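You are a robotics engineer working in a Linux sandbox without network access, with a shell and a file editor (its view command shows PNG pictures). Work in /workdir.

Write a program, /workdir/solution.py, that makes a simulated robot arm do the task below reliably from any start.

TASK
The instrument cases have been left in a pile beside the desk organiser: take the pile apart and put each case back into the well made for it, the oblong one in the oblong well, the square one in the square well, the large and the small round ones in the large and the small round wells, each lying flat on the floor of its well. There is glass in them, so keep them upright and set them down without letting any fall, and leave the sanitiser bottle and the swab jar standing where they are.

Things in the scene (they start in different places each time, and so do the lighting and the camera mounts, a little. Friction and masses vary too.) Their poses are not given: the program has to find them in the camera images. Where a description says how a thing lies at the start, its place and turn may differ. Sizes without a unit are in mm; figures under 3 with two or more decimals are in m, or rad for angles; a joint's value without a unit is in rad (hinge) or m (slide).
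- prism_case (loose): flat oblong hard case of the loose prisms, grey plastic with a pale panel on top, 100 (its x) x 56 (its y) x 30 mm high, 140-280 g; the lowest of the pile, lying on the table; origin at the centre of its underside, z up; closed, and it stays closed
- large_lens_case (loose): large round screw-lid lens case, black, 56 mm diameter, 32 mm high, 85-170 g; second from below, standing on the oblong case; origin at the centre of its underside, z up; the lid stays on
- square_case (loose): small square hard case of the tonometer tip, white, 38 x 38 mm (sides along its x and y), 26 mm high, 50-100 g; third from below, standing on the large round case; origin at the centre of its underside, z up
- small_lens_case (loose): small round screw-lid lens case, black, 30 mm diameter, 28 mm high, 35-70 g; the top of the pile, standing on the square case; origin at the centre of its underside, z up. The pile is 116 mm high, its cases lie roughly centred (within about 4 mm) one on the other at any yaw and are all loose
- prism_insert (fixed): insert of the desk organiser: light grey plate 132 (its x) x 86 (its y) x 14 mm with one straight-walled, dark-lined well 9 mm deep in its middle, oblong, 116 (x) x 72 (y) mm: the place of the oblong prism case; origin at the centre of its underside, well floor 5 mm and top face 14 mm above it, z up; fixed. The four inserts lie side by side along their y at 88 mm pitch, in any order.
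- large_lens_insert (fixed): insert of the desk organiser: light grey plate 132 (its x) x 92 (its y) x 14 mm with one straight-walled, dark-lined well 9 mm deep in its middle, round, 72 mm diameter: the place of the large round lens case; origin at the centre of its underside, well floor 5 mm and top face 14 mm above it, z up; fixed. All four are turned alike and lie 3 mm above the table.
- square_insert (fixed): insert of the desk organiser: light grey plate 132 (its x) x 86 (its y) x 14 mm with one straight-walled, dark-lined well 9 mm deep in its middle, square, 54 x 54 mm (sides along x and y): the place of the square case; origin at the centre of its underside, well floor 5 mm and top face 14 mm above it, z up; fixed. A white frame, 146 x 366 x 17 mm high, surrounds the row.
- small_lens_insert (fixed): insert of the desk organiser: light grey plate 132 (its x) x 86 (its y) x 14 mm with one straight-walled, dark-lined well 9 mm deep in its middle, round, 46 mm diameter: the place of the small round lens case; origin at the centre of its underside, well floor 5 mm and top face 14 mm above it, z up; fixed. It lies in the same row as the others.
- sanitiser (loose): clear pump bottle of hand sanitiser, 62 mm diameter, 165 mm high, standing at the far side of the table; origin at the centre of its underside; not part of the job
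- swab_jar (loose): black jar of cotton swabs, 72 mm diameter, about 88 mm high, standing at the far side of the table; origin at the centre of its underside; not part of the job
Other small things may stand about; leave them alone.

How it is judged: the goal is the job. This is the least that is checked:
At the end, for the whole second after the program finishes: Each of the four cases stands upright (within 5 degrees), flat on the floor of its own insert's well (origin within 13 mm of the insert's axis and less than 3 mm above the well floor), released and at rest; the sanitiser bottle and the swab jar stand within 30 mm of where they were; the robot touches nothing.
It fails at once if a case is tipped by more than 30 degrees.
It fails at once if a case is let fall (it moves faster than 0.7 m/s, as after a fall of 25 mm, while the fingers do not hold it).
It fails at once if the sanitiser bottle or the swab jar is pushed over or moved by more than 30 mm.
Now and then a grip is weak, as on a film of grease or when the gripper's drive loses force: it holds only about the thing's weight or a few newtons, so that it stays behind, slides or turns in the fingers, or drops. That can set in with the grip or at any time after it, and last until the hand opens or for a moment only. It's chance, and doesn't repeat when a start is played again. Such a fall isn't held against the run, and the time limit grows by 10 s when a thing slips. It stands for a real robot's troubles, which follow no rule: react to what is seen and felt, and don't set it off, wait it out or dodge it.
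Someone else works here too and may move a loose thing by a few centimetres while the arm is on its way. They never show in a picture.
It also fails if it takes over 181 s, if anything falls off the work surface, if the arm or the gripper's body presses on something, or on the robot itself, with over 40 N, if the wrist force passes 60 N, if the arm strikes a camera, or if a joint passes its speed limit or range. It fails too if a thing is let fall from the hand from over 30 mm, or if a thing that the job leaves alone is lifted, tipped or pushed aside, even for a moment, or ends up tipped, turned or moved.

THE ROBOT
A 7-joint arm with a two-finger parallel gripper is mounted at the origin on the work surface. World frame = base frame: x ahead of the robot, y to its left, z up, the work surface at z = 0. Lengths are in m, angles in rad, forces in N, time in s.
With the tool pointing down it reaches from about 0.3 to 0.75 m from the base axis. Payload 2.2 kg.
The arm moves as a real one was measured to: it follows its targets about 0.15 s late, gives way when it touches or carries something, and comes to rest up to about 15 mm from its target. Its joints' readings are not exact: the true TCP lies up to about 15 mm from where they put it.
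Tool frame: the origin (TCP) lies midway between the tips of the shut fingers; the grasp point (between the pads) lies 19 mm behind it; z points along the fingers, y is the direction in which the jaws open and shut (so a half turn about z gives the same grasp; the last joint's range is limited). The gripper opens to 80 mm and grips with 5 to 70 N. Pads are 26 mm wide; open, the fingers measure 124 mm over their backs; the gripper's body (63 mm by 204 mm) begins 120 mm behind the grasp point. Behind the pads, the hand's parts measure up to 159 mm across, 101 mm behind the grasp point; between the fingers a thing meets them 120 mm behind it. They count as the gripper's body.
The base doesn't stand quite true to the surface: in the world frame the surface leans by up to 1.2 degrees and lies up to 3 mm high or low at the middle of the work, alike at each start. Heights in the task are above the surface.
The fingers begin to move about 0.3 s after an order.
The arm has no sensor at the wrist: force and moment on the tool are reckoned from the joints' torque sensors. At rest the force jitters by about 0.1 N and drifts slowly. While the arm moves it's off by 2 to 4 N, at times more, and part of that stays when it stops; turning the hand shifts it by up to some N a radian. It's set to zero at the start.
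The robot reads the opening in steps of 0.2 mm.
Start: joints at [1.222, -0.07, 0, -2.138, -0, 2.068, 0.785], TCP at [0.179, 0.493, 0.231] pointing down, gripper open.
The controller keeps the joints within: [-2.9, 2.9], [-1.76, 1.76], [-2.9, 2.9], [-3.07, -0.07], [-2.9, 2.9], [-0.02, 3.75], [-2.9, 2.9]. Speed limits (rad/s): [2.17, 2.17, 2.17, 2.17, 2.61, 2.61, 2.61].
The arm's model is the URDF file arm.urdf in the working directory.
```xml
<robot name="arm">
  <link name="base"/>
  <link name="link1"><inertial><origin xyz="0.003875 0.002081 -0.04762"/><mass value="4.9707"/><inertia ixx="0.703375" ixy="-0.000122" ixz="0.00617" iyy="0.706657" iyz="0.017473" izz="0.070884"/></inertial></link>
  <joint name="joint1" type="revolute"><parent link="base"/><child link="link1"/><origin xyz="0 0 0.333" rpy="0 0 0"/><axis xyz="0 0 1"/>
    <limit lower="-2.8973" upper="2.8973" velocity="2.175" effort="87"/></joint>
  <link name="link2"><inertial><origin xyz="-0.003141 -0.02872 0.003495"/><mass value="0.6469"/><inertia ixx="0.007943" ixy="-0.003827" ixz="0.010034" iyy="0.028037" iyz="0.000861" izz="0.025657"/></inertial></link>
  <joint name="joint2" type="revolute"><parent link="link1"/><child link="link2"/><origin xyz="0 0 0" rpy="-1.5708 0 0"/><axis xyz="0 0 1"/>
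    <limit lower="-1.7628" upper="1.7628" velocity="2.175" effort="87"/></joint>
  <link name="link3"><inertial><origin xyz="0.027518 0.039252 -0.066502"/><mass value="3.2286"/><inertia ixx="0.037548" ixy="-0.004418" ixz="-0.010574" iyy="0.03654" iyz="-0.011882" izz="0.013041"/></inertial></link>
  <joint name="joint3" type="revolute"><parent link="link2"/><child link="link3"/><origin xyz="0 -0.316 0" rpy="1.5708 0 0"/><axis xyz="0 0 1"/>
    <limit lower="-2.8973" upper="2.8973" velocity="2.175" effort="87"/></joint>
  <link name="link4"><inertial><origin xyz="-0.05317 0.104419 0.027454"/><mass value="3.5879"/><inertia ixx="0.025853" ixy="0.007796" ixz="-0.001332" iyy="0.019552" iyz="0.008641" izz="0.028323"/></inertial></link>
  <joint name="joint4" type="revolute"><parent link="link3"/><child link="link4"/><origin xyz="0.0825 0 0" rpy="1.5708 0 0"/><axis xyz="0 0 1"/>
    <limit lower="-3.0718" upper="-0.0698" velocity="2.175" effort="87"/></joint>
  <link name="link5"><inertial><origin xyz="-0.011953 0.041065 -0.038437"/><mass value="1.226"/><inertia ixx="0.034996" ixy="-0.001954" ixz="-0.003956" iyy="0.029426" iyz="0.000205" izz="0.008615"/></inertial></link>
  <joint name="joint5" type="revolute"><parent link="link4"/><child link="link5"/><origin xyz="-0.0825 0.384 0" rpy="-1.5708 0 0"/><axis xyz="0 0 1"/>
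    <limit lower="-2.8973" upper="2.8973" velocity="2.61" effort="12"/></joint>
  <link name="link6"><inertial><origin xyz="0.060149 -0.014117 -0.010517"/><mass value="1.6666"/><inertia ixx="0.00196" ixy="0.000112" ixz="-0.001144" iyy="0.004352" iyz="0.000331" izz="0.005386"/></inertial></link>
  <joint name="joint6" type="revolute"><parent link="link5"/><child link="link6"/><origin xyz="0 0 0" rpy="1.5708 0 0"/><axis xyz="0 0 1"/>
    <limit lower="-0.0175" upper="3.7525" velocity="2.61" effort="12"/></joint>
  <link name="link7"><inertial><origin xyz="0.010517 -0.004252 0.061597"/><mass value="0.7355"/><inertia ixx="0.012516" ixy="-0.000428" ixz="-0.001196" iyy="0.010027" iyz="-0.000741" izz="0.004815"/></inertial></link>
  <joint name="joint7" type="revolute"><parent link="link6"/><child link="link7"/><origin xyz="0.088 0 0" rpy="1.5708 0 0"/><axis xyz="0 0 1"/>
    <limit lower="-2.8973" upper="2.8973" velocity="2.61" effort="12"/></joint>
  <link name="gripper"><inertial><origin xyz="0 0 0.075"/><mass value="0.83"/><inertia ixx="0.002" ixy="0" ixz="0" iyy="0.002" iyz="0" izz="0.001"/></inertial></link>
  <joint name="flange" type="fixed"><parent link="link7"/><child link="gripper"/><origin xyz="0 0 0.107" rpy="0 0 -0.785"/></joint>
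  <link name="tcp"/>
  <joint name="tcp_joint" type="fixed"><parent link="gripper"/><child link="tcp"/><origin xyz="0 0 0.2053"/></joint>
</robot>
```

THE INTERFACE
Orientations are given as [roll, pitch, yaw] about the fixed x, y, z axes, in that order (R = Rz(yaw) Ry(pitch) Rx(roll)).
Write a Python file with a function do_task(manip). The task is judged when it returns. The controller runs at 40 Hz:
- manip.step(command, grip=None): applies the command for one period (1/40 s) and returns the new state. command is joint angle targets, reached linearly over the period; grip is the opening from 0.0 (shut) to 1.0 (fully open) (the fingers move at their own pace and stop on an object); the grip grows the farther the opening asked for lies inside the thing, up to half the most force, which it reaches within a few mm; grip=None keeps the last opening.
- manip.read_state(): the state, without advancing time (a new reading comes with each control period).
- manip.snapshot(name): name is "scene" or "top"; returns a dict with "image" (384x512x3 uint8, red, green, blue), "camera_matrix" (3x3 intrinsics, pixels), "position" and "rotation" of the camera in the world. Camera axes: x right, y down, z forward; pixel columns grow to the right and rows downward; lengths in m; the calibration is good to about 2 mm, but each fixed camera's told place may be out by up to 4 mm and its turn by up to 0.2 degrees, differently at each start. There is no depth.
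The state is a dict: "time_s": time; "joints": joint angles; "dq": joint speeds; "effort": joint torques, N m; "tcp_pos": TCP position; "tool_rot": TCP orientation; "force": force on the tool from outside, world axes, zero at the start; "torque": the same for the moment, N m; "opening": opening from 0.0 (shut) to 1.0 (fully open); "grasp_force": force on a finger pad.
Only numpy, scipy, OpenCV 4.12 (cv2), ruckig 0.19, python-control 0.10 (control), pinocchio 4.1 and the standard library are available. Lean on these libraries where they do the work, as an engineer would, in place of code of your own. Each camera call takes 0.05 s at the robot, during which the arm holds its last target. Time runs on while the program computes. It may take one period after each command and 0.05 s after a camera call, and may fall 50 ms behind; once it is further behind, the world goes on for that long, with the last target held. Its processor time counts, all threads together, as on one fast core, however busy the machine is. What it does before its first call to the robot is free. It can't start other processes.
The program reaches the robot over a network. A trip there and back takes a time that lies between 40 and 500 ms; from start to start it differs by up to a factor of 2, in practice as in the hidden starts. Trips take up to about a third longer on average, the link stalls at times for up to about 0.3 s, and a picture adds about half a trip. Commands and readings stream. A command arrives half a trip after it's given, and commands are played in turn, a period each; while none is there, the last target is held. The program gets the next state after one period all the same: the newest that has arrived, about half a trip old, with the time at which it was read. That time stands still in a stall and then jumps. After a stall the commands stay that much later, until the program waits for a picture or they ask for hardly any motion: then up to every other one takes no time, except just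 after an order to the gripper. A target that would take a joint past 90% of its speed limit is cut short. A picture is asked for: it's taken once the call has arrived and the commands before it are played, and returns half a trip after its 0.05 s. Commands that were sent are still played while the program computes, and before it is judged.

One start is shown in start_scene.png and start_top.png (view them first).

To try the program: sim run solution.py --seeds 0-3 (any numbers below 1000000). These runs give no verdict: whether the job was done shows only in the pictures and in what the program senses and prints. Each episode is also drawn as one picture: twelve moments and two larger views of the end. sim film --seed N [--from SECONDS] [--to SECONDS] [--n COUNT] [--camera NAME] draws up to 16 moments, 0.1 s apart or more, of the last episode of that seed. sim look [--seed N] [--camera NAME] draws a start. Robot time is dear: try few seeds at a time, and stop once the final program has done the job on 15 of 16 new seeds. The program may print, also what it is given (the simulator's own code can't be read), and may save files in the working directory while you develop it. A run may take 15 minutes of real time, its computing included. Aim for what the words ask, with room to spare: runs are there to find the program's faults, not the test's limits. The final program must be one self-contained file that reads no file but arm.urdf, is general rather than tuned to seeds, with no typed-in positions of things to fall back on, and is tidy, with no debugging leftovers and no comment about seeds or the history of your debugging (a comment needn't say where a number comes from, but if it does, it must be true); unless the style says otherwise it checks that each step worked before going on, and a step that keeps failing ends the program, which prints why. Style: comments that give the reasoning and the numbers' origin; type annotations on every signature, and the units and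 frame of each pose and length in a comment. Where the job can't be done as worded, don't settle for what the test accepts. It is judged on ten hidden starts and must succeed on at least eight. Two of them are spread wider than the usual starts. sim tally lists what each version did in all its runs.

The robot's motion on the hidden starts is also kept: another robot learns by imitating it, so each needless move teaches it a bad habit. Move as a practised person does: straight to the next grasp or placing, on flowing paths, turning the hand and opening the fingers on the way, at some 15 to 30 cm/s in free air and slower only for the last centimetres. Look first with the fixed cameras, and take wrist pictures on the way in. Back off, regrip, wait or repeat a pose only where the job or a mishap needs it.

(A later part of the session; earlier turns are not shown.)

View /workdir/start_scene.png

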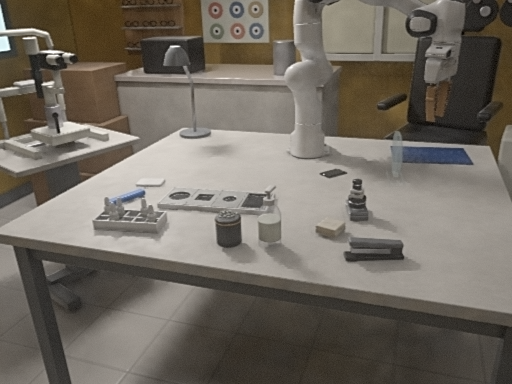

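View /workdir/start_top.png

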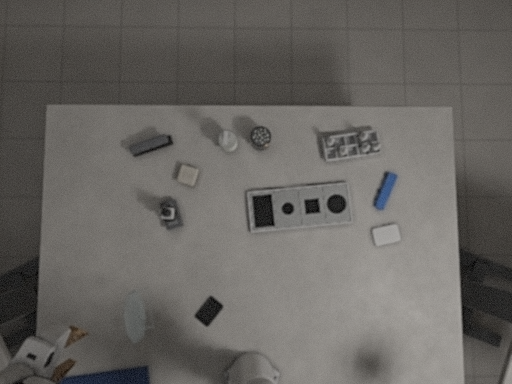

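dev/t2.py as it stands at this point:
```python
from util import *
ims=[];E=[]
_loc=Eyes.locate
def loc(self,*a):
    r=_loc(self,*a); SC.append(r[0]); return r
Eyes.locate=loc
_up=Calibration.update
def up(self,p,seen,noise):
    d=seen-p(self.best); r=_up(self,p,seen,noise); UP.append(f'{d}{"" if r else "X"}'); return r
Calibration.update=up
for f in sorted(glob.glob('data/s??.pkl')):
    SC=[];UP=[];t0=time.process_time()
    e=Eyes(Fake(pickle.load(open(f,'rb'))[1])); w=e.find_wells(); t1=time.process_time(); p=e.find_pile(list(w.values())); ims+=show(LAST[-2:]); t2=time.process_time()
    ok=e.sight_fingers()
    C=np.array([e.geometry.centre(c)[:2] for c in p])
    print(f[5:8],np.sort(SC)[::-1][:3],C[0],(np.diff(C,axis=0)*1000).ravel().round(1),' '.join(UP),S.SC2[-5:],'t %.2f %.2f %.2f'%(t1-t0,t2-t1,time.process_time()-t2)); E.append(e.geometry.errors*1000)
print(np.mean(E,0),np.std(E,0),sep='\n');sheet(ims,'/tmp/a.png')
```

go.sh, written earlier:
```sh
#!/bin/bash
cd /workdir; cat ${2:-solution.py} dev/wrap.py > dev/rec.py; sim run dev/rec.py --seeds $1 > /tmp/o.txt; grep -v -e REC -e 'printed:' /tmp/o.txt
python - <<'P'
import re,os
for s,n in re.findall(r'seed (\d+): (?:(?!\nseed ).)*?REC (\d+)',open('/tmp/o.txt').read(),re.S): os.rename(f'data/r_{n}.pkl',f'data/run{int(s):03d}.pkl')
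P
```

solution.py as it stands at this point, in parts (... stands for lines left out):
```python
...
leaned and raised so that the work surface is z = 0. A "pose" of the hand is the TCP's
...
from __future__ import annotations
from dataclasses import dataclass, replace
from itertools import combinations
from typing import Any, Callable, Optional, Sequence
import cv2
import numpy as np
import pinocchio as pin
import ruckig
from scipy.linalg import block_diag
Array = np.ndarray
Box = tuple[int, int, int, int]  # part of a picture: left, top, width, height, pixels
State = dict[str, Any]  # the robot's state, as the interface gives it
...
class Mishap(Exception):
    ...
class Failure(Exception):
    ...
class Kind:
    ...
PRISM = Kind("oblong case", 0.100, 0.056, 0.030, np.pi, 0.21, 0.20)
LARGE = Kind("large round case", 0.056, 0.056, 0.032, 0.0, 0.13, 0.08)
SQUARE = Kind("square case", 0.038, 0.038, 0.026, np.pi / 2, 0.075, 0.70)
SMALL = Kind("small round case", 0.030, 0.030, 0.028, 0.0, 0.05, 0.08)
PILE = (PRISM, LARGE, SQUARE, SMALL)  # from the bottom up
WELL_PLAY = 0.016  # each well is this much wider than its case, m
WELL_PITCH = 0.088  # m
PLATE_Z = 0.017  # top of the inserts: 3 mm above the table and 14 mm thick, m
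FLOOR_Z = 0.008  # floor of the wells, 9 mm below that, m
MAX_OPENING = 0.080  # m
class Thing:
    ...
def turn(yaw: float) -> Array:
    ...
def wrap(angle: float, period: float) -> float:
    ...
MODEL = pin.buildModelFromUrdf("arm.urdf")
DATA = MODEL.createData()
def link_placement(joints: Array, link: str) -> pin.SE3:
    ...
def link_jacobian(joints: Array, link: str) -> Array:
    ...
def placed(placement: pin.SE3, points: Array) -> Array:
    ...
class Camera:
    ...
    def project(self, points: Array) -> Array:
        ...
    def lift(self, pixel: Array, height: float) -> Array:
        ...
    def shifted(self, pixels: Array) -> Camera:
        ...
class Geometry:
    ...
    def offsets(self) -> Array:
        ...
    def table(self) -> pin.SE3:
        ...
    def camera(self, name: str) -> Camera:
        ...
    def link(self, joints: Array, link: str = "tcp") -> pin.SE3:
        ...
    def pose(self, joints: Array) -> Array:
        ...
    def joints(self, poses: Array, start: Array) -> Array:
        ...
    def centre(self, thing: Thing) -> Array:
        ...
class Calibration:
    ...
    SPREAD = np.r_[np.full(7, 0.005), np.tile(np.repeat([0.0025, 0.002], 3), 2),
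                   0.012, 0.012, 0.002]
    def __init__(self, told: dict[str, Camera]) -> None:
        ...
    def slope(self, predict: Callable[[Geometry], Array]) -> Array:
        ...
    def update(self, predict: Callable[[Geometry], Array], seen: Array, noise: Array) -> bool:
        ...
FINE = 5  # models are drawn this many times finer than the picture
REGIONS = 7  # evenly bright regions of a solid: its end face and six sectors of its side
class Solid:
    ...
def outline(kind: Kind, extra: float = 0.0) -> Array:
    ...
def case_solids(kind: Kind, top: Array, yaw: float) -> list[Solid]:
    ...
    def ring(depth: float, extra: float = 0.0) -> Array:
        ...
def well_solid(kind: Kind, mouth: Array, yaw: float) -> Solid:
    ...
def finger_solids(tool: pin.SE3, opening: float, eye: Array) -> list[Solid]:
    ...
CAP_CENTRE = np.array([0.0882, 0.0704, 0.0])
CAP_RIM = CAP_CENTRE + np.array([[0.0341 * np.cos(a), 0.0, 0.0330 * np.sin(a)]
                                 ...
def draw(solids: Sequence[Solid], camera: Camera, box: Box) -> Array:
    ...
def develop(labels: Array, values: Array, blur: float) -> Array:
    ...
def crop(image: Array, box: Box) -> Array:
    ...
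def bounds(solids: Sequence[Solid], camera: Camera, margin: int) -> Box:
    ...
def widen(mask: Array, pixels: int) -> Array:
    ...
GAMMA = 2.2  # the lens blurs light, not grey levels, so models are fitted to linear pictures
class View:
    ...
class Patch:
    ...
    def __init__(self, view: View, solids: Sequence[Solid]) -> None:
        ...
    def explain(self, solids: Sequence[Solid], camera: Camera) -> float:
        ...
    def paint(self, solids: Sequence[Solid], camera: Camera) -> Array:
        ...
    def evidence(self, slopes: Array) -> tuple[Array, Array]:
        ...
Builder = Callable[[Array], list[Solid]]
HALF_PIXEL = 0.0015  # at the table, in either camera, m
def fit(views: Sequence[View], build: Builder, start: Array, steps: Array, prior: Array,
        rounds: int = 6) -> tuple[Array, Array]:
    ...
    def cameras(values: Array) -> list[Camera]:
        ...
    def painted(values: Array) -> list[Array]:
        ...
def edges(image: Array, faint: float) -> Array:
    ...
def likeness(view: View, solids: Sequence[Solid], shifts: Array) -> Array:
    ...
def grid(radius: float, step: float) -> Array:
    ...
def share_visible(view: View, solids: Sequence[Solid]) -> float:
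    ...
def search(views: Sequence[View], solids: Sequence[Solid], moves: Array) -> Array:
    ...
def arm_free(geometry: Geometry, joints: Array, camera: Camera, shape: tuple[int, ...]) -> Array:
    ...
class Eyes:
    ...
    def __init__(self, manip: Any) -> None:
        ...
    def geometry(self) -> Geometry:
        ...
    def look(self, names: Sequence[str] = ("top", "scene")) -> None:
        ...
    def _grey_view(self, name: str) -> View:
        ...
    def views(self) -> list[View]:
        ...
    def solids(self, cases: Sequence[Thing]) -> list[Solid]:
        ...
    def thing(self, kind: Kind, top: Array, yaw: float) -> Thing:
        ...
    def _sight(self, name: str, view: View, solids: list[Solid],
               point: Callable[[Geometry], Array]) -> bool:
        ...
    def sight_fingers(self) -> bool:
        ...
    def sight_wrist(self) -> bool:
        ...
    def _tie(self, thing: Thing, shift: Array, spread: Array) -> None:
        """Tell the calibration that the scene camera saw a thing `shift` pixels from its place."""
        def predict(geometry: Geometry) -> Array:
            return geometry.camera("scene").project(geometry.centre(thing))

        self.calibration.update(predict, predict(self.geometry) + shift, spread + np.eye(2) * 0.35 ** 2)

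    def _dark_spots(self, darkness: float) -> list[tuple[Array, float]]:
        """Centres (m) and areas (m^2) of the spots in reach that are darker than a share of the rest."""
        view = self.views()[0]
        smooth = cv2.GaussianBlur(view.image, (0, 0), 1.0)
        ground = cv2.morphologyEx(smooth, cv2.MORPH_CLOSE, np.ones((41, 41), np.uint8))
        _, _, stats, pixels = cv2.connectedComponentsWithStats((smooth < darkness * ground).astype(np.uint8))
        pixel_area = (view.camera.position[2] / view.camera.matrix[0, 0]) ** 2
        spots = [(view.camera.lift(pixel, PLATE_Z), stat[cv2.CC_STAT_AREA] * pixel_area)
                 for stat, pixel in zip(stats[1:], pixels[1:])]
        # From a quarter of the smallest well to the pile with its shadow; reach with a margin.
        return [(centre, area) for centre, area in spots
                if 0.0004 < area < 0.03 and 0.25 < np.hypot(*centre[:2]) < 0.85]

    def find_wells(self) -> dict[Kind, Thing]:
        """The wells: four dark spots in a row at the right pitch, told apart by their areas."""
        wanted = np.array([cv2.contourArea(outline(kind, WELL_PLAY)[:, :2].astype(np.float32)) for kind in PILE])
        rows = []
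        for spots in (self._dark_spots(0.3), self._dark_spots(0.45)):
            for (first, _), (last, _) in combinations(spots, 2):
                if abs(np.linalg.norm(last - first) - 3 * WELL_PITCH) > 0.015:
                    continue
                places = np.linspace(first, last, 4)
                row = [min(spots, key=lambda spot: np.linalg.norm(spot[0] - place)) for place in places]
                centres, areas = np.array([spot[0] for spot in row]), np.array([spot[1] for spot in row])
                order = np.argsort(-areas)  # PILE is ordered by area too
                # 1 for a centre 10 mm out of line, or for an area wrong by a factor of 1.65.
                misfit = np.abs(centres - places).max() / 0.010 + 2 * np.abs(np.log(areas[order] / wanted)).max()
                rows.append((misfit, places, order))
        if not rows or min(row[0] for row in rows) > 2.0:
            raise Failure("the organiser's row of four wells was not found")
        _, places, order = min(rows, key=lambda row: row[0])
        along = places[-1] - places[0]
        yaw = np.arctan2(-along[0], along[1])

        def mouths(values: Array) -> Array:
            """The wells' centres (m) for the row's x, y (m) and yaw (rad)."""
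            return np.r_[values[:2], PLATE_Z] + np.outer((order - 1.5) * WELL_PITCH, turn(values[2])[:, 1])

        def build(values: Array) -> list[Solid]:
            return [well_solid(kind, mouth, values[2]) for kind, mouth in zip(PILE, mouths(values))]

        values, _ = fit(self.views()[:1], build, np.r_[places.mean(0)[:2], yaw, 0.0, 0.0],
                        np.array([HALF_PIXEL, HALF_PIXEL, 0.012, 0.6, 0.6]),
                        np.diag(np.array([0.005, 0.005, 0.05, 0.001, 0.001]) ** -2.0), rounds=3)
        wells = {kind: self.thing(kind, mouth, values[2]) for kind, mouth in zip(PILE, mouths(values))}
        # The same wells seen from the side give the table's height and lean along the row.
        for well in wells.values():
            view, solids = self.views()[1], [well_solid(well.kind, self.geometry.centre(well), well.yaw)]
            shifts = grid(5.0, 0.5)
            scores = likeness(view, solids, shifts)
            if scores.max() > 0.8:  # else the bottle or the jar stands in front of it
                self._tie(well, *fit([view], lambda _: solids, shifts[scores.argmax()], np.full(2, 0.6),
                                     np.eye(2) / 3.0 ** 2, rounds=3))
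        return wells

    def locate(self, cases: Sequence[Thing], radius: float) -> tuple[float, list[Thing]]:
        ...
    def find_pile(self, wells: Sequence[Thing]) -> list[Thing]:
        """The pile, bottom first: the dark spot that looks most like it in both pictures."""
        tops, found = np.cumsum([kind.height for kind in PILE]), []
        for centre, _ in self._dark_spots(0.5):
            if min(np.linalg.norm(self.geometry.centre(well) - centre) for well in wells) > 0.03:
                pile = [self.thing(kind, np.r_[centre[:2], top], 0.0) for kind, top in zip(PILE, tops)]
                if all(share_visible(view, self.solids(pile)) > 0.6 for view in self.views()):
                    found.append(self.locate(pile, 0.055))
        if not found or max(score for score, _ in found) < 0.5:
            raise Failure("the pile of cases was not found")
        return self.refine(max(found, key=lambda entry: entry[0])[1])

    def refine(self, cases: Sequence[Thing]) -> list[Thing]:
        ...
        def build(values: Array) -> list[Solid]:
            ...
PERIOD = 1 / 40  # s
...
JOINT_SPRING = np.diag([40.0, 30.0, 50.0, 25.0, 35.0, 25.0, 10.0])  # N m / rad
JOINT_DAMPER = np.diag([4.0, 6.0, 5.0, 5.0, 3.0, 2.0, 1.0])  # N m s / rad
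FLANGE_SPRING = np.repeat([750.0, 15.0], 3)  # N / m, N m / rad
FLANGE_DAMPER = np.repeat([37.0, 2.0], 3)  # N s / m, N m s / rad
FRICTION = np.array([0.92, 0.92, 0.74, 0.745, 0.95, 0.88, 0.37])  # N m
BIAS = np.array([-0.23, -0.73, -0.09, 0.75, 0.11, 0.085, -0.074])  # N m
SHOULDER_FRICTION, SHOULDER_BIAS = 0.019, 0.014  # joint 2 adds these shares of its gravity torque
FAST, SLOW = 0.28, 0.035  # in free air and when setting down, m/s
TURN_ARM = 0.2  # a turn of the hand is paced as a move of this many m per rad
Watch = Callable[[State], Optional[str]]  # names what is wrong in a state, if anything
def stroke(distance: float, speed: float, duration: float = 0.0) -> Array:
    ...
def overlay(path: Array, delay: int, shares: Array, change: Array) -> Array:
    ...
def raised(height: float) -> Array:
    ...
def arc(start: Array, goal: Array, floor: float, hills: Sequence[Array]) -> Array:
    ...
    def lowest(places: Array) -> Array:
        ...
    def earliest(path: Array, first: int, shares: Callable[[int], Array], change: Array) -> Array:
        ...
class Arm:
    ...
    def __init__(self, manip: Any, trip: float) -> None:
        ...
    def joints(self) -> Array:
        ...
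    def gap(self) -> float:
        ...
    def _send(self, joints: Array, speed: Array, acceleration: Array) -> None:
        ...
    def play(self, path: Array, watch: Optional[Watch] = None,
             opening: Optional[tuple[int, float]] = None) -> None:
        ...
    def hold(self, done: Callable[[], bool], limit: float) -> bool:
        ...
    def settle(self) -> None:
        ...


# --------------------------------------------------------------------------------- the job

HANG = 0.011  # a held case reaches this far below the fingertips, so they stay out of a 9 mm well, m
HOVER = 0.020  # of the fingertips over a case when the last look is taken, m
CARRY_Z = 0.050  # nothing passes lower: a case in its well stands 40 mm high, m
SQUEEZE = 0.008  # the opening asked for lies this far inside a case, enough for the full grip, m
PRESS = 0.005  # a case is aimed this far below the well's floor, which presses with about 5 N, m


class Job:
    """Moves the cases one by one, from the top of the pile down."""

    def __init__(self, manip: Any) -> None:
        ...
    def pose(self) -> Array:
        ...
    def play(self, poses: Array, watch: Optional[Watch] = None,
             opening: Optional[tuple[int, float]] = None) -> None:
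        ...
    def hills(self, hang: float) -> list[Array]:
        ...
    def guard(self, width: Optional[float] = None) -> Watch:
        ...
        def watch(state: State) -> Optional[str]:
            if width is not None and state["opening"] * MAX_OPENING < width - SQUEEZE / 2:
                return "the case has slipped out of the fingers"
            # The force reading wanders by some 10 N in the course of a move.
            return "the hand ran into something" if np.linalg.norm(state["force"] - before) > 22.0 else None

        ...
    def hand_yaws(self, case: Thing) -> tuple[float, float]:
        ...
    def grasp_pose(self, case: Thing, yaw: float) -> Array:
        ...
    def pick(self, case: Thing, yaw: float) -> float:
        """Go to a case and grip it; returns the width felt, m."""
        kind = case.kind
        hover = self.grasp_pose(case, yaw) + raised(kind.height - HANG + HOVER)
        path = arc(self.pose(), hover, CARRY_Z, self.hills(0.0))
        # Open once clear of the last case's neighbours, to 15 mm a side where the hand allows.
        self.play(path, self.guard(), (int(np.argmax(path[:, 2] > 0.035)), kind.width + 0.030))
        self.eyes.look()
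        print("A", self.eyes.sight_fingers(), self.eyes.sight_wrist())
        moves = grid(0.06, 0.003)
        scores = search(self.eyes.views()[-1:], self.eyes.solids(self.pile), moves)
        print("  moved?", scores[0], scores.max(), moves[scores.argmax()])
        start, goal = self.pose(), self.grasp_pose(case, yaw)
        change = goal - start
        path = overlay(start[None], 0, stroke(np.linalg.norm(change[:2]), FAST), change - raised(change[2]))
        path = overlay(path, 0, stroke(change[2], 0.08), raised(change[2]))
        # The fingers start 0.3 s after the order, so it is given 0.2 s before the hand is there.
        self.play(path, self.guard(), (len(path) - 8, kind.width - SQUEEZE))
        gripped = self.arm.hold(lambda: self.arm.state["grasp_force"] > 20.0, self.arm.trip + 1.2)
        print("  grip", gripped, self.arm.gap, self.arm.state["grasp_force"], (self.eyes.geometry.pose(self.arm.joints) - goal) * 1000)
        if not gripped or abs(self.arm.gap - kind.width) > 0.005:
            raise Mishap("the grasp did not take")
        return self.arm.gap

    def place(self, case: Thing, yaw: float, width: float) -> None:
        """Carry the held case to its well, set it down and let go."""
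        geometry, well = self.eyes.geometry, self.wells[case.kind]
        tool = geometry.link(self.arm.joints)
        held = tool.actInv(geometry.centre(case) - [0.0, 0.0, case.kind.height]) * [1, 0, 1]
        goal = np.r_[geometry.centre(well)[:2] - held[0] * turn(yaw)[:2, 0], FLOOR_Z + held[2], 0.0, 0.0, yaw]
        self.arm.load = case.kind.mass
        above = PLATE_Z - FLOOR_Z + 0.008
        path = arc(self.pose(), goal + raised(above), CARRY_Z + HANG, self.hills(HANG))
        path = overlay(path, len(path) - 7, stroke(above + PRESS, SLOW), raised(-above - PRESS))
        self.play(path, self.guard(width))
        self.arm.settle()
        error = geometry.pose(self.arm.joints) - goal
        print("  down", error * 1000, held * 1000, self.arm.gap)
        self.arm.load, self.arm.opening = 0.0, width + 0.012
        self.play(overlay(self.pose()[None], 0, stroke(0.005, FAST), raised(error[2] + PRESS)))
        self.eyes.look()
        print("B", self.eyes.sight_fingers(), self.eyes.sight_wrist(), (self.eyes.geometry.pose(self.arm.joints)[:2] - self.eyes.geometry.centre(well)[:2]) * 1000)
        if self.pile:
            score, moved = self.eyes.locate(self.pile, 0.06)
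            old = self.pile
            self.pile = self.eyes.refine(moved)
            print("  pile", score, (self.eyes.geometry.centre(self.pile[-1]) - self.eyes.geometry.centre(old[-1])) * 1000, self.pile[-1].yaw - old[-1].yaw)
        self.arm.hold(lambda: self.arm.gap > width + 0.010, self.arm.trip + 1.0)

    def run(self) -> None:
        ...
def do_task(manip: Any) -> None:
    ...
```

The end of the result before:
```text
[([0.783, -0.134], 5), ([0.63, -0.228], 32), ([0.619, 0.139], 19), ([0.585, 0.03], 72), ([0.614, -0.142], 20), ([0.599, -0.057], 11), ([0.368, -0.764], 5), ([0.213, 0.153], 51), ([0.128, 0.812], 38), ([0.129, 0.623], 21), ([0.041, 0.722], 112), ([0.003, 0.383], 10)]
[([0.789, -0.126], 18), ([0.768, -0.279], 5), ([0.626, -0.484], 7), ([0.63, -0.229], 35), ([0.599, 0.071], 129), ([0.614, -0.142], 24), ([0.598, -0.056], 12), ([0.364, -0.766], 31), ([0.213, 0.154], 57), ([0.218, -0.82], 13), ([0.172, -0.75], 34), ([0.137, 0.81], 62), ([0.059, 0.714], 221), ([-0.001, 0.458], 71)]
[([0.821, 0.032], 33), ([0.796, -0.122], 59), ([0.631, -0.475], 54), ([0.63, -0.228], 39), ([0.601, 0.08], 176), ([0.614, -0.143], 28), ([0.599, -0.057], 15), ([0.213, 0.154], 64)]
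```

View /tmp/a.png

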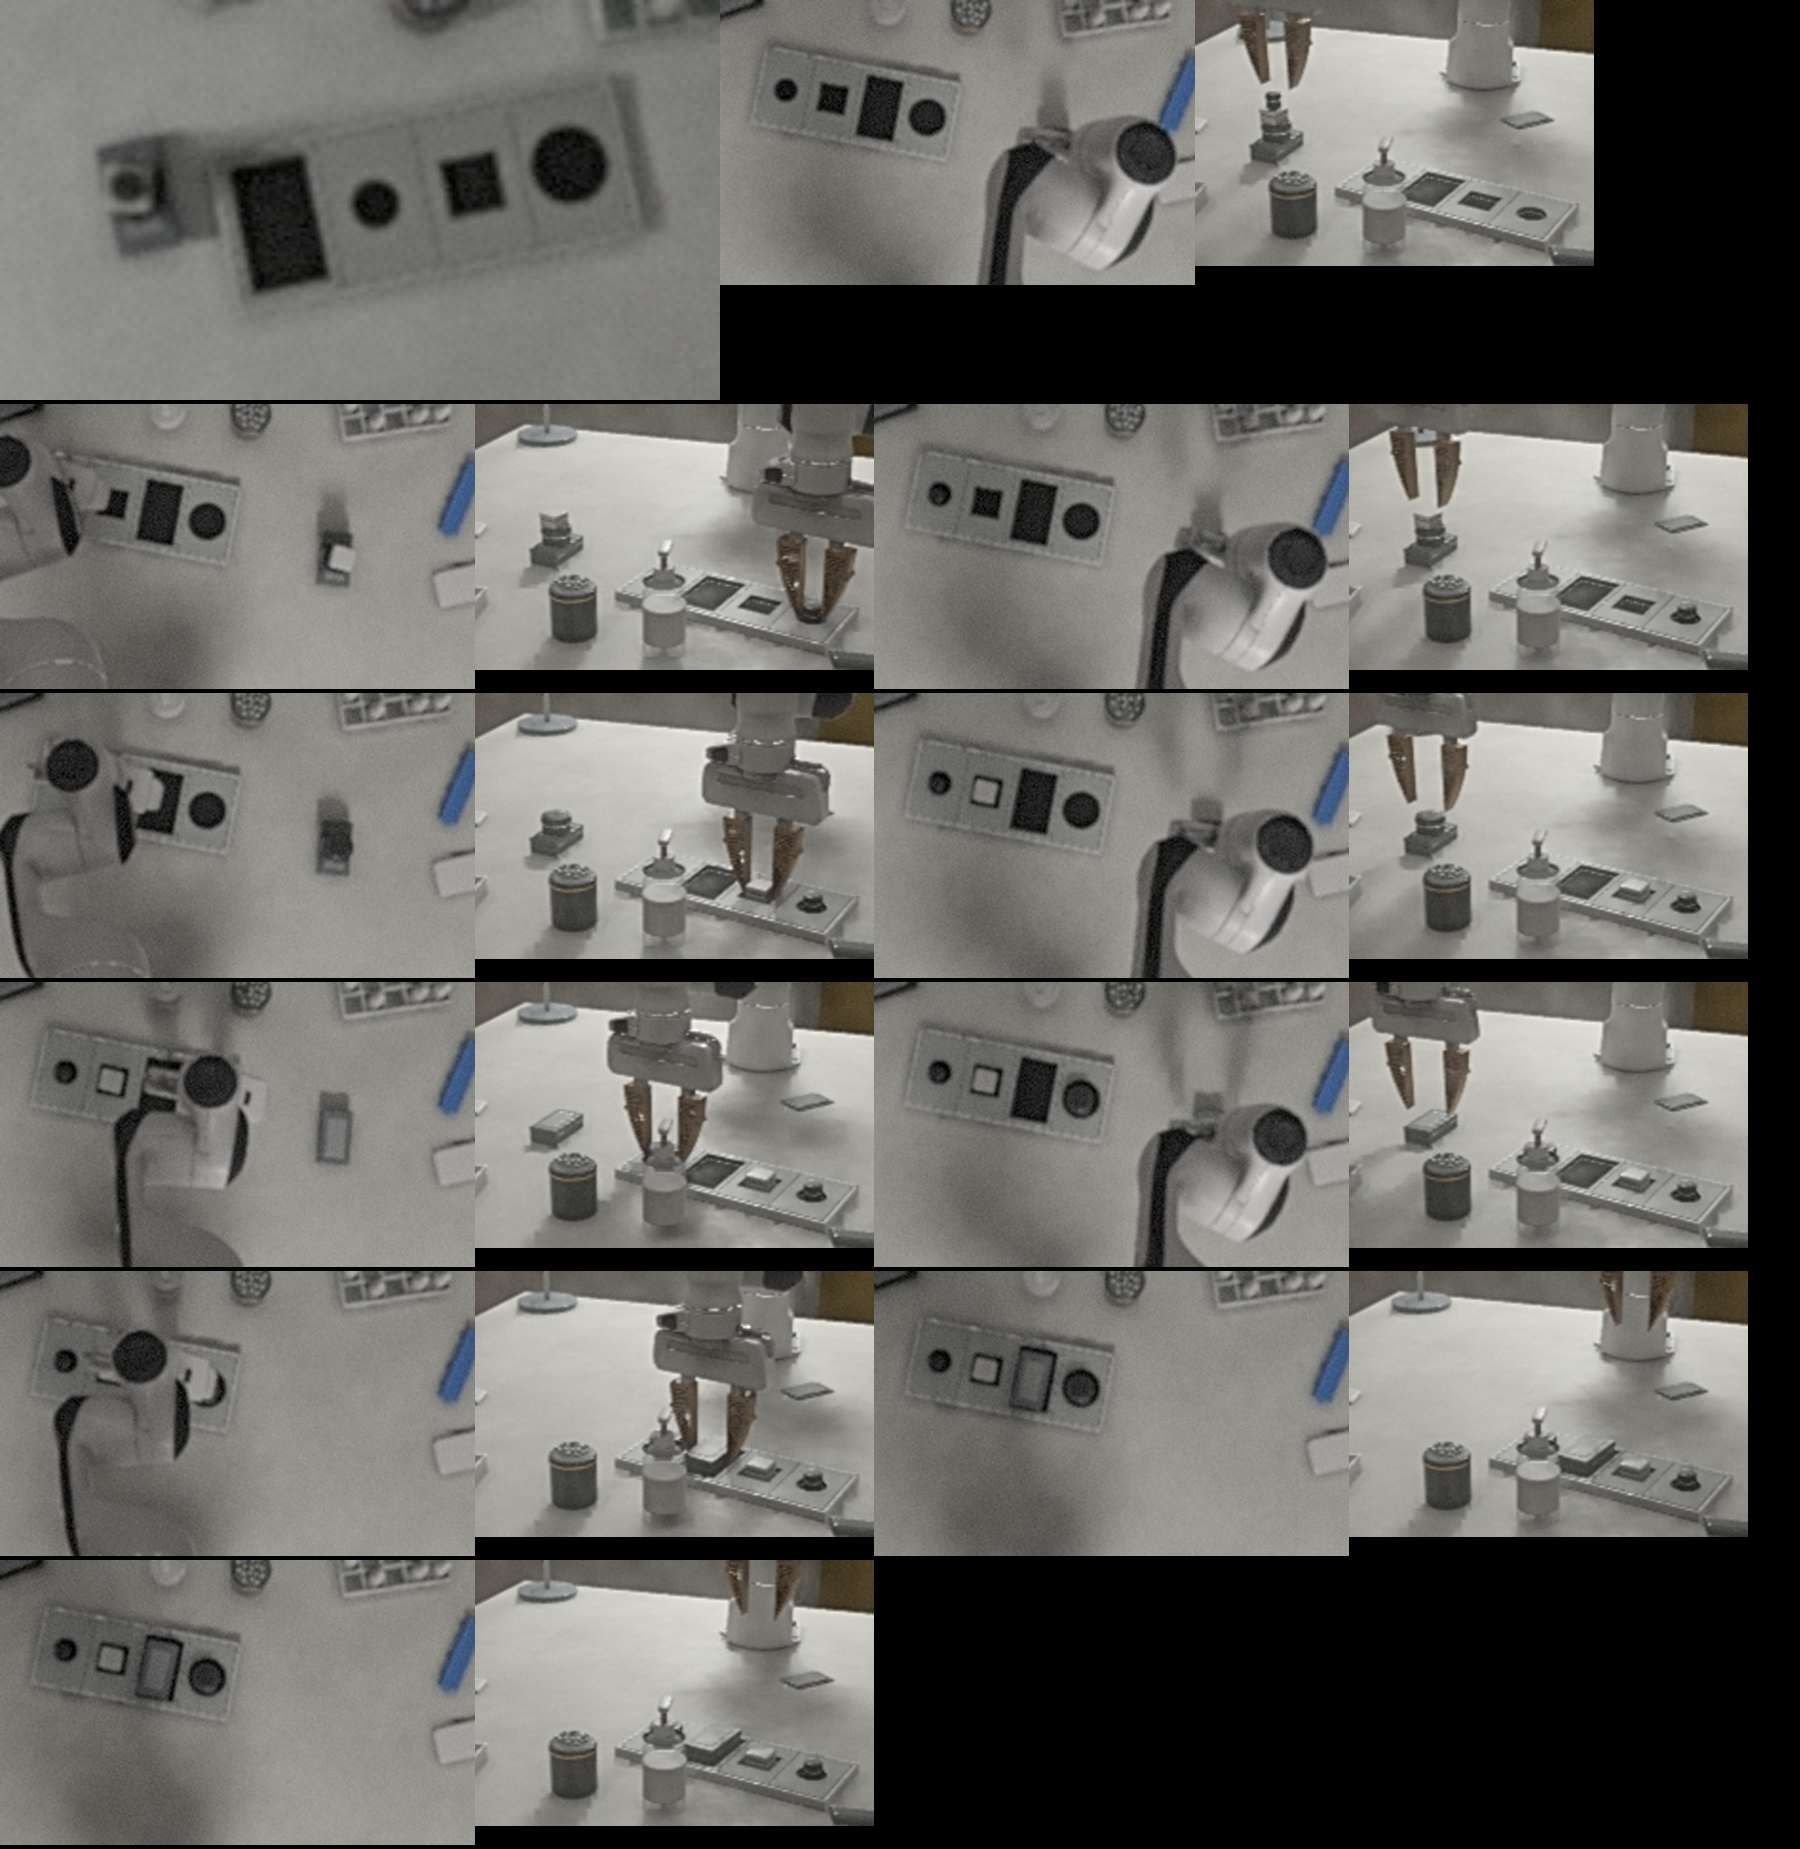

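```bash
cd /workdir; python - <<'E'
s=open('solution.py').read()
a=s.index('    def _dark_spots'); b=s.index('    def find_wells')
s=s[:a]+'''    def _dark_spots(self) -> list[list[tuple[Array, float]]]:
        """Centres (m) and areas (m^2) of the dark spots in reach, at several thresholds.

        No one threshold will do: haze pales the wells, and shadows join spots together.
        """
        view = self.views()[0]
        smooth = cv2.GaussianBlur(view.image, (0, 0), 1.0)
        ground = cv2.morphologyEx(smooth, cv2.MORPH_CLOSE, np.ones((41, 41), np.uint8))
        pixel_area = (view.camera.position[2] / view.camera.matrix[0, 0]) ** 2
        levels = []
        for darkness in (0.12, 0.17, 0.23, 0.3, 0.4, 0.5, 0.6):
            _, _, stats, pixels = cv2.connectedComponentsWithStats((smooth < darkness * ground).astype(np.uint8))
            spots = [(view.camera.lift(pixel, PLATE_Z), area)
                     for area, pixel in zip(stats[1:, cv2.CC_STAT_AREA] * pixel_area, pixels[1:])
                     if 0.0004 < area < 0.03]  # a quarter of the smallest well; the pile and its shadow
            levels.append([spot for spot in spots if 0.25 < np.hypot(*spot[0][:2]) < 0.85])
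        return levels

'''+s[b:]
s=s.replace("for spots in (self._dark_spots(0.3), self._dark_spots(0.45)):","for spots in self._dark_spots():")
s=s.replace('''        for centre, _ in self._dark_spots(0.5):
            if min(np.linalg.norm(self.geometry.centre(well) - centre) for well in wells) > 0.03:
''','''        tried = [self.geometry.centre(well) for well in wells]
        for centre, _ in (spot for spots in self._dark_spots()[::-1] for spot in spots):
            if np.linalg.norm(tried - centre, axis=1).min() > 0.03:
                tried.append(centre)
''')
s=s.replace("SQUEEZE = 0.008","SQUEEZE = 0.012").replace("width - SQUEEZE / 2","width - 0.004").replace("abs(self.arm.gap - kind.width) > 0.005","abs(self.arm.gap + 0.003 - kind.width) > 0.004").replace("width + 0.012","width + 0.014").replace("width + 0.010","width + 0.012")
open('solution.py','w').write(s)
E
cp data/run001.pkl data/s01.pkl; cp data/run000.pkl data/s00.pkl; sed -i 's/S.SC2\[-5:\],//' dev/t2.py;  OMP_NUM_THREADS=1 python dev/t2.py | cut -c1-60,150-; dev/go.sh 1-6
```

```text
s00 [0.85 0.38 0.37] [ 0.53 -0.24] [-0.8  0.8 -3.1 -4.6  4. 03
s01 [0.74 0.42 0.42] [0.61 0.15] [ 3.7  0.1 -1.6  3.4 -0.1 -03
s02 [0.68 0.67 0.41] [ 0.63 -0.2 ] [-1.   0.6 -2.7  0.6  2.9t 0.14 1.03 0.02
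s03 [0.77 0.74 0.4 ] [0.46 0.26] [ 0.3  2.2 -2.  -1.3  2.7 -
s04 [0.76 0.39 0.39] [ 0.56 -0.12] [ 0.7 -2.6 -0.1 -3.7  4.3] t 0.09 0.71 0.02
s05 [0.72 0.38 0.37] [0.67 0.18] [-2.4  3.7 -2.5  2.5  0.2  02
s06 [0.71 0.36 0.34] [ 0.66 -0.28] [-1.5  2.4 -5.4  0.2  3.5] t 0.09 0.85 0.03
s07 [0.83 0.44 0.44] [0.51 0.13] [ 0.3  0.4 -0.4  0.4 -1.4 -
s08 [0.8  0.42 0.42] [ 0.51 -0.17] [-2.2  1.1 -6.4 -3.2  5. 
s09 [0.69 0.68 0.39] [0.65 0.11] [-1.7  0.3  2.   0.9  1.  -
s10 [0.77 0.4  0.35] [ 0.63 -0.14] [ 3.8  4.3 -5.7  0.5  1.4t 0.10 0.61 0.02
s11 [0.84 0.82 0.39] [ 0.46 -0.21] [-1.2  0.8 -2.4  0.7  5.2] t 0.11 0.63 0.02
s12 [0.75 0.75 0.42] [0.63 0.21] [ 3.7  1.4 -2.2  2.4  0.6 -0.12 0.83 0.03
s13 [0.74 0.38 0.35] [0.58 0.25] [-5.9 -0.5 -1.1  1.2 -0.9  
s14 [0.81 0.37 0.35] [0.5  0.08] [-2.2  0.6 -3.9  1.9  0.1 -
s15 [0.82 0.79 0.34] [ 0.63 -0.23] [-3.3  3.1 -1.6  2.3  1.4t 0.12 0.55 0.02
s16 [0.83 0.83 0.35] [0.62 0.23] [ 1.2 -1.7 -1.3 -0.8  1.4  
s17 [0.75 0.74 0.47] [ 0.48 -0.18] [-6.1 -3.  -2.4 -3.1  1.4] t 0.11 0.73 0.02
s18 [0.72 0.68 0.37] [0.5  0.17] [-0.3  1.9 -5.1  5.8  2.2 -
s19 [0.79 0.4  0.35] [0.53 0.22] [ 2.6 -3.1 -3.  -0.6  2.3 -
s20 [0.7  0.69 0.46] [0.46 0.15] [-0.9 -2.8 -4.9 -2.1  4.  -0.17 1.19 0.04
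s21 [0.81 0.39 0.36] [ 0.58 -0.2 ] [ 1.8  0.5 -1.2  2.5  4.20.17 0.73 0.03
[-0.68  0.02 -0.68 -1.46 -0.23 -1.09  0.   -0.05  0.71 -0.17
[0.34 1.28 0.34 0.81 0.12 0.63 0.   0.62 0.89 0.72 0.71 0.46
seed 1: ran (34.77 s, 1.48 s of it while the program computed)
  peaks (forces smoothed over 0.04 s; joint_speed as a share of its limit): {'wrist_N': 9.13, 'joint_speed': 0.49}
    A True True
      moved? 0.9459391 0.9459391 [0. 0.]
      grip True 0.026549068322981366 35.61333552002907 [ 0.18 -1.46 -0.01 -1.76 -0.55 -0.8 ]
      down [ 0.14 -0.7  -0.46 -0.64 -1.56 -0.33] [ 0.07 -0.   10.99] 0.026549068322981366
    B True True [-3.18  0.03]
      pile 0.9368834495544434 [-0.27  0.17  0.  ] 0.0005741179557422899
    A True True
      moved? 0.9994513 0.9994513 [0. 0.]
      grip True 0.03565714285714286 34.849606677889824 [-0.13 -0.78 -0.01 -1.26 -0.23 -1.62]
      down [ 0.03 -0.8  -0.34 -1.87 -1.37  0.93] [ 0.09 -0.   10.99] 0.03565714285714286
    B True True [-1.52 -0.49]
      pile 0.9703144431114197 [ 0.51 -1.94  0.  ] 0.05106007853171618
    A True True
      moved? 1.0489172 1.0489172 [0. 0.]
      grip True 0.05290434782608695 28.41873809695244 [-0.04 -0.57  0.12 -0.83 -0.41 -0.61]
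      down [ 0.08 -1.1  -0.33 -3.   -1.9   0.55] [ 0.13 -0.   11.11] 0.05290434782608695
    B True True [-0.49 -1.09]
      pile 0.9594104290008545 [0.01 0.9  0.  ] -0.008948651597656593
    A True True
      moved? 1.0330026 1.0330026 [0. 0.]
      grip True 0.05367950310559007 34.82224367558956 [-0.31 -0.05  0.16  1.9  -0.62 -2.34]
      down [-0.37 -0.34 -0.7   0.87 -1.22  0.3 ] [ 0.31  0.   11.16] 0.05367950310559007
    B True True [-0.49 -0.37]
seed 2: ran (27.79 s, 1.11 s of it while the program computed)
  peaks (forces smoothed over 0.04 s; joint_speed as a share of its limit): {'wrist_N': 8.47, 'joint_speed': 0.38}
    A True True
      moved? 0.6473851 0.65270936 [-0.01 -0.  ]
      grip True 0.026742857142857145 35.50970256328583 [-0.33 -0.93  0.19 -2.64 -0.81 -0.14]
      down [-0.64 -0.76 -3.51  0.11  1.67 -2.83] [ 0.16 -0.   11.19] 0.026549068322981366
    B True True [ 2.62 -0.09]
      pile 0.8199836015701294 [0.67 0.73 0.  ] -0.002418352943003549
    A True True
      moved? 0.67462224 0.677361 [-0.01 -0.  ]
      grip True 0.03507577639751552 35.1296716555953 [ 0.03 -0.2   0.12 -1.6  -1.03  1.93]
      down [-0.49 -0.24 -1.19  0.93  1.59 -1.43] [-0.03 -0.   11.12] 0.03488198757763975
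    B True True [-0.58 -0.09]
      pile 0.7817872166633606 [ 2.77 -0.1   0.  ] -0.03902773342579824
    A True True
      moved? 0.6157864 0.6435103 [-0.01 -0.  ]
      grip True 0.0517416149068323 35.199030339717865 [-0.08 -0.05  0.23 -1.22 -0.89  1.46]
    Stopped: the case has slipped out of the fingers.
seed 3: ran (38.93 s, 1.32 s of it while the program computed)
  peaks (forces smoothed over 0.04 s; joint_speed as a share of its limit): {'wrist_N': 8.22, 'joint_speed': 0.48}
    A True True
      moved? 0.8939257 0.8939257 [0. 0.]
      grip True 0.026742857142857145 34.99984636902809 [ 0.46 -1.49 -0.1  -1.19  0.15 -1.49]
      down [ 0.04 -0.52 -1.43 -1.22 -2.34 -0.58] [-0.41 -0.   10.9 ] 0.026742857142857145
    B True True [-4.82 -2.52]
      pile 0.886695921421051 [-0.46 -1.26  0.  ] -0.01818895683420041
    A True True
      moved? 0.87550557 0.87550557 [0. 0.]
      grip True 0.0360447204968944 20.702176094055176 [-0.32 -0.4   0.06 -0.46  1.62 -3.4 ]
      down [ 0.26  0.11 -0.88  0.35 -1.39  0.  ] [ 0.16 -0.   11.05] 0.03565714285714286
    B True True [-0.54  0.33]
      pile 0.8565874099731445 [ 1.34 -0.53  0.  ] -0.04330390164375775
    A True True
      moved? 0.875233 0.875233 [0. 0.]
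      grip True 0.05290434782608695 35.00014364719391 [-0.18 -0.43 -0.03  0.81  1.26 -0.69]
      down [-0.12 -0.59 -0.69 -2.33 -1.3   0.12] [ 0.2  -0.   10.97] 0.05290434782608695
    B True True [-0.31 -0.4 ]
      pile 0.7515292167663574 [-1.27  0.09  0.  ] -0.010826370934543306
    A True True
      moved? 0.8709443 0.8901264 [0.01 0.  ]
      grip True 0.05387329192546585 25.897324156248942 [ 0.36  0.11  0.29 -1.15 -3.36 -0.8 ]
      down [ 0.44 -0.24 -0.72 -0.42 -2.52 -0.56] [-0.2  -0.   11.29] 0.05348571428571429
    B True True [ 0.11 -0.13]
seed 4: ran (35.51 s, 0.92 s of it while the program computed)
  peaks (forces smoothed over 0.04 s; joint_speed as a share of its limit): {'wrist_N': 10.35, 'joint_speed': 0.72}
    A False True
      moved? 0.91089696 0.91089696 [0. 0.]
      grip True 0.026742857142857145 35.341841876506805 [ 0.1   0.06  0.05  0.55 -0.89 -0.25]
      down [-0.14 -0.02 -0.9   1.38 -1.25 -0.61] [-0.1   0.   11.05] 0.026742857142857145
    B False True [-1.12 -0.63]
      pile 0.9281842708587646 [-0.26  0.61  0.  ] 0.008869793870557752
    A False True
      moved? 0.9157206 0.9157206 [0. 0.]
      grip True 0.0360447204968944 20.68220594432205 [ 0.77  0.14  0.23 -1.57 -2.85 -0.09]
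      down [-0.45 -0.24 -0.69  0.79  1.35 -0.46] [-0.72 -0.   11.23] 0.03565714285714286
    B True True [-1.06  1.37]
      pile 0.9143184423446655 [0.54 2.03 0.  ] -0.07955238540752019
    A False True
      moved? 0.9235131 0.9235131 [0. 0.]
      grip True 0.05309813664596273 32.06840693950653 [ 0.08  0.06  0.06  0.68 -0.87 -0.24]
      down [-0.55 -0.35 -0.62  0.86  1.64 -0.91] [-0.08  0.   11.06] 0.05290434782608695
    B False True [-0.05 -0.53]
      pile 0.8940366506576538 [-1.34  0.11  0.  ] -0.006109558093840395
    A False True
      moved? 0.8669554 0.9107233 [0.01 0.  ]
      grip True 0.05367950310559007 34.97618612309452 [ 1.06  0.04  0.44 -4.51 -1.44 -0.52]
      down [ 0.08 -0.72  3.85  0.33  0.11 -3.94] [-0.26 -0.   11.44] 0.05367950310559007
    B False True [ 1.09 -0.43]
seed 5: ran (42.73 s, 1.18 s of it while the program computed)
  peaks (forces smoothed over 0.04 s; joint_speed as a share of its limit): {'wrist_N': 8.31, 'joint_speed': 0.47}
    A True True
      moved? 0.96127814 0.96127814 [0. 0.]
      grip True 0.026742857142857145 34.99997153878212 [-0.15 -1.6  -0.01 -2.27 -0.47 -0.5 ]
      down [ 0.4  -0.07 -1.79 -1.04 -2.15  0.35] [ 0.01 -0.   10.99] 0.026742857142857145
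    B True True [-3.58  0.69]
      pile 0.9518676400184631 [-0.36 -0.22  0.  ] -0.09841760712949421
    A True True
      moved? 0.96339554 0.96339554 [0. 0.]
      grip True 0.03565714285714286 34.96527727693319 [-0.73 -0.69  0.14 -1.11  0.68 -1.07]
      down [-0.16  0.59 -1.27  0.92 -1.19  0.57] [ 0.09 -0.   11.14] 0.03565714285714286
    B True True [-1.07  1.4 ]
      pile 0.9697895646095276 [ 1.41 -1.87  0.  ] -0.009539441047479169
    A True True
      moved? 1.009598 1.009598 [0. 0.]
      grip True 0.05290434782608695 35.00864535570145 [-0.4  -0.79  0.12 -0.83  0.07 -0.04]
      down [ 0.01 -0.65 -1.71 -3.31 -1.69  1.16] [ 0.33 -0.   11.11] 0.05309813664596273
    B True True [-0.26 -0.54]
      pile 0.9747310280799866 [-2.33  0.41  0.  ] -0.0005837211417800692
    A True True
      moved? 0.96484727 0.96484727 [0. 0.]
      grip True 0.05329192546583851 35.240889731794596 [-1.01 -0.13  0.24 -1.04  2.86 -0.89]
      down [ 0.45  0.52  0.03  0.18 -2.05  0.62] [ 0.25 -0.   11.24] 0.05329192546583851
    B True True [0.34 0.54]
seed 6: ran (12.45 s, 1.07 s of it while the program computed)
  peaks (forces smoothed over 0.04 s; joint_speed as a share of its limit): {'wrist_N': 9.71, 'joint_speed': 0.47}
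    A True True
      moved? 0.81653076 0.81653076 [0. 0.]
      grip True 0.026549068322981366 35.00497341156006 [-0.35 -0.67  0.11 -2.72 -0.58  0.04]
    Stopped: the hand ran into something.
seed 1 drawn, picture: /workdir/pics/film_31_1.png
seed 2 drawn, picture: /workdir/pics/film_31_2.png
seed 3 drawn, picture: /workdir/pics/film_31_3.png
seed 4 drawn, picture: /workdir/pics/film_31_4.png
seed 5 drawn, picture: /workdir/pics/film_31_5.png
seed 6 drawn, picture: /workdir/pics/film_31_6.png
6 run
```

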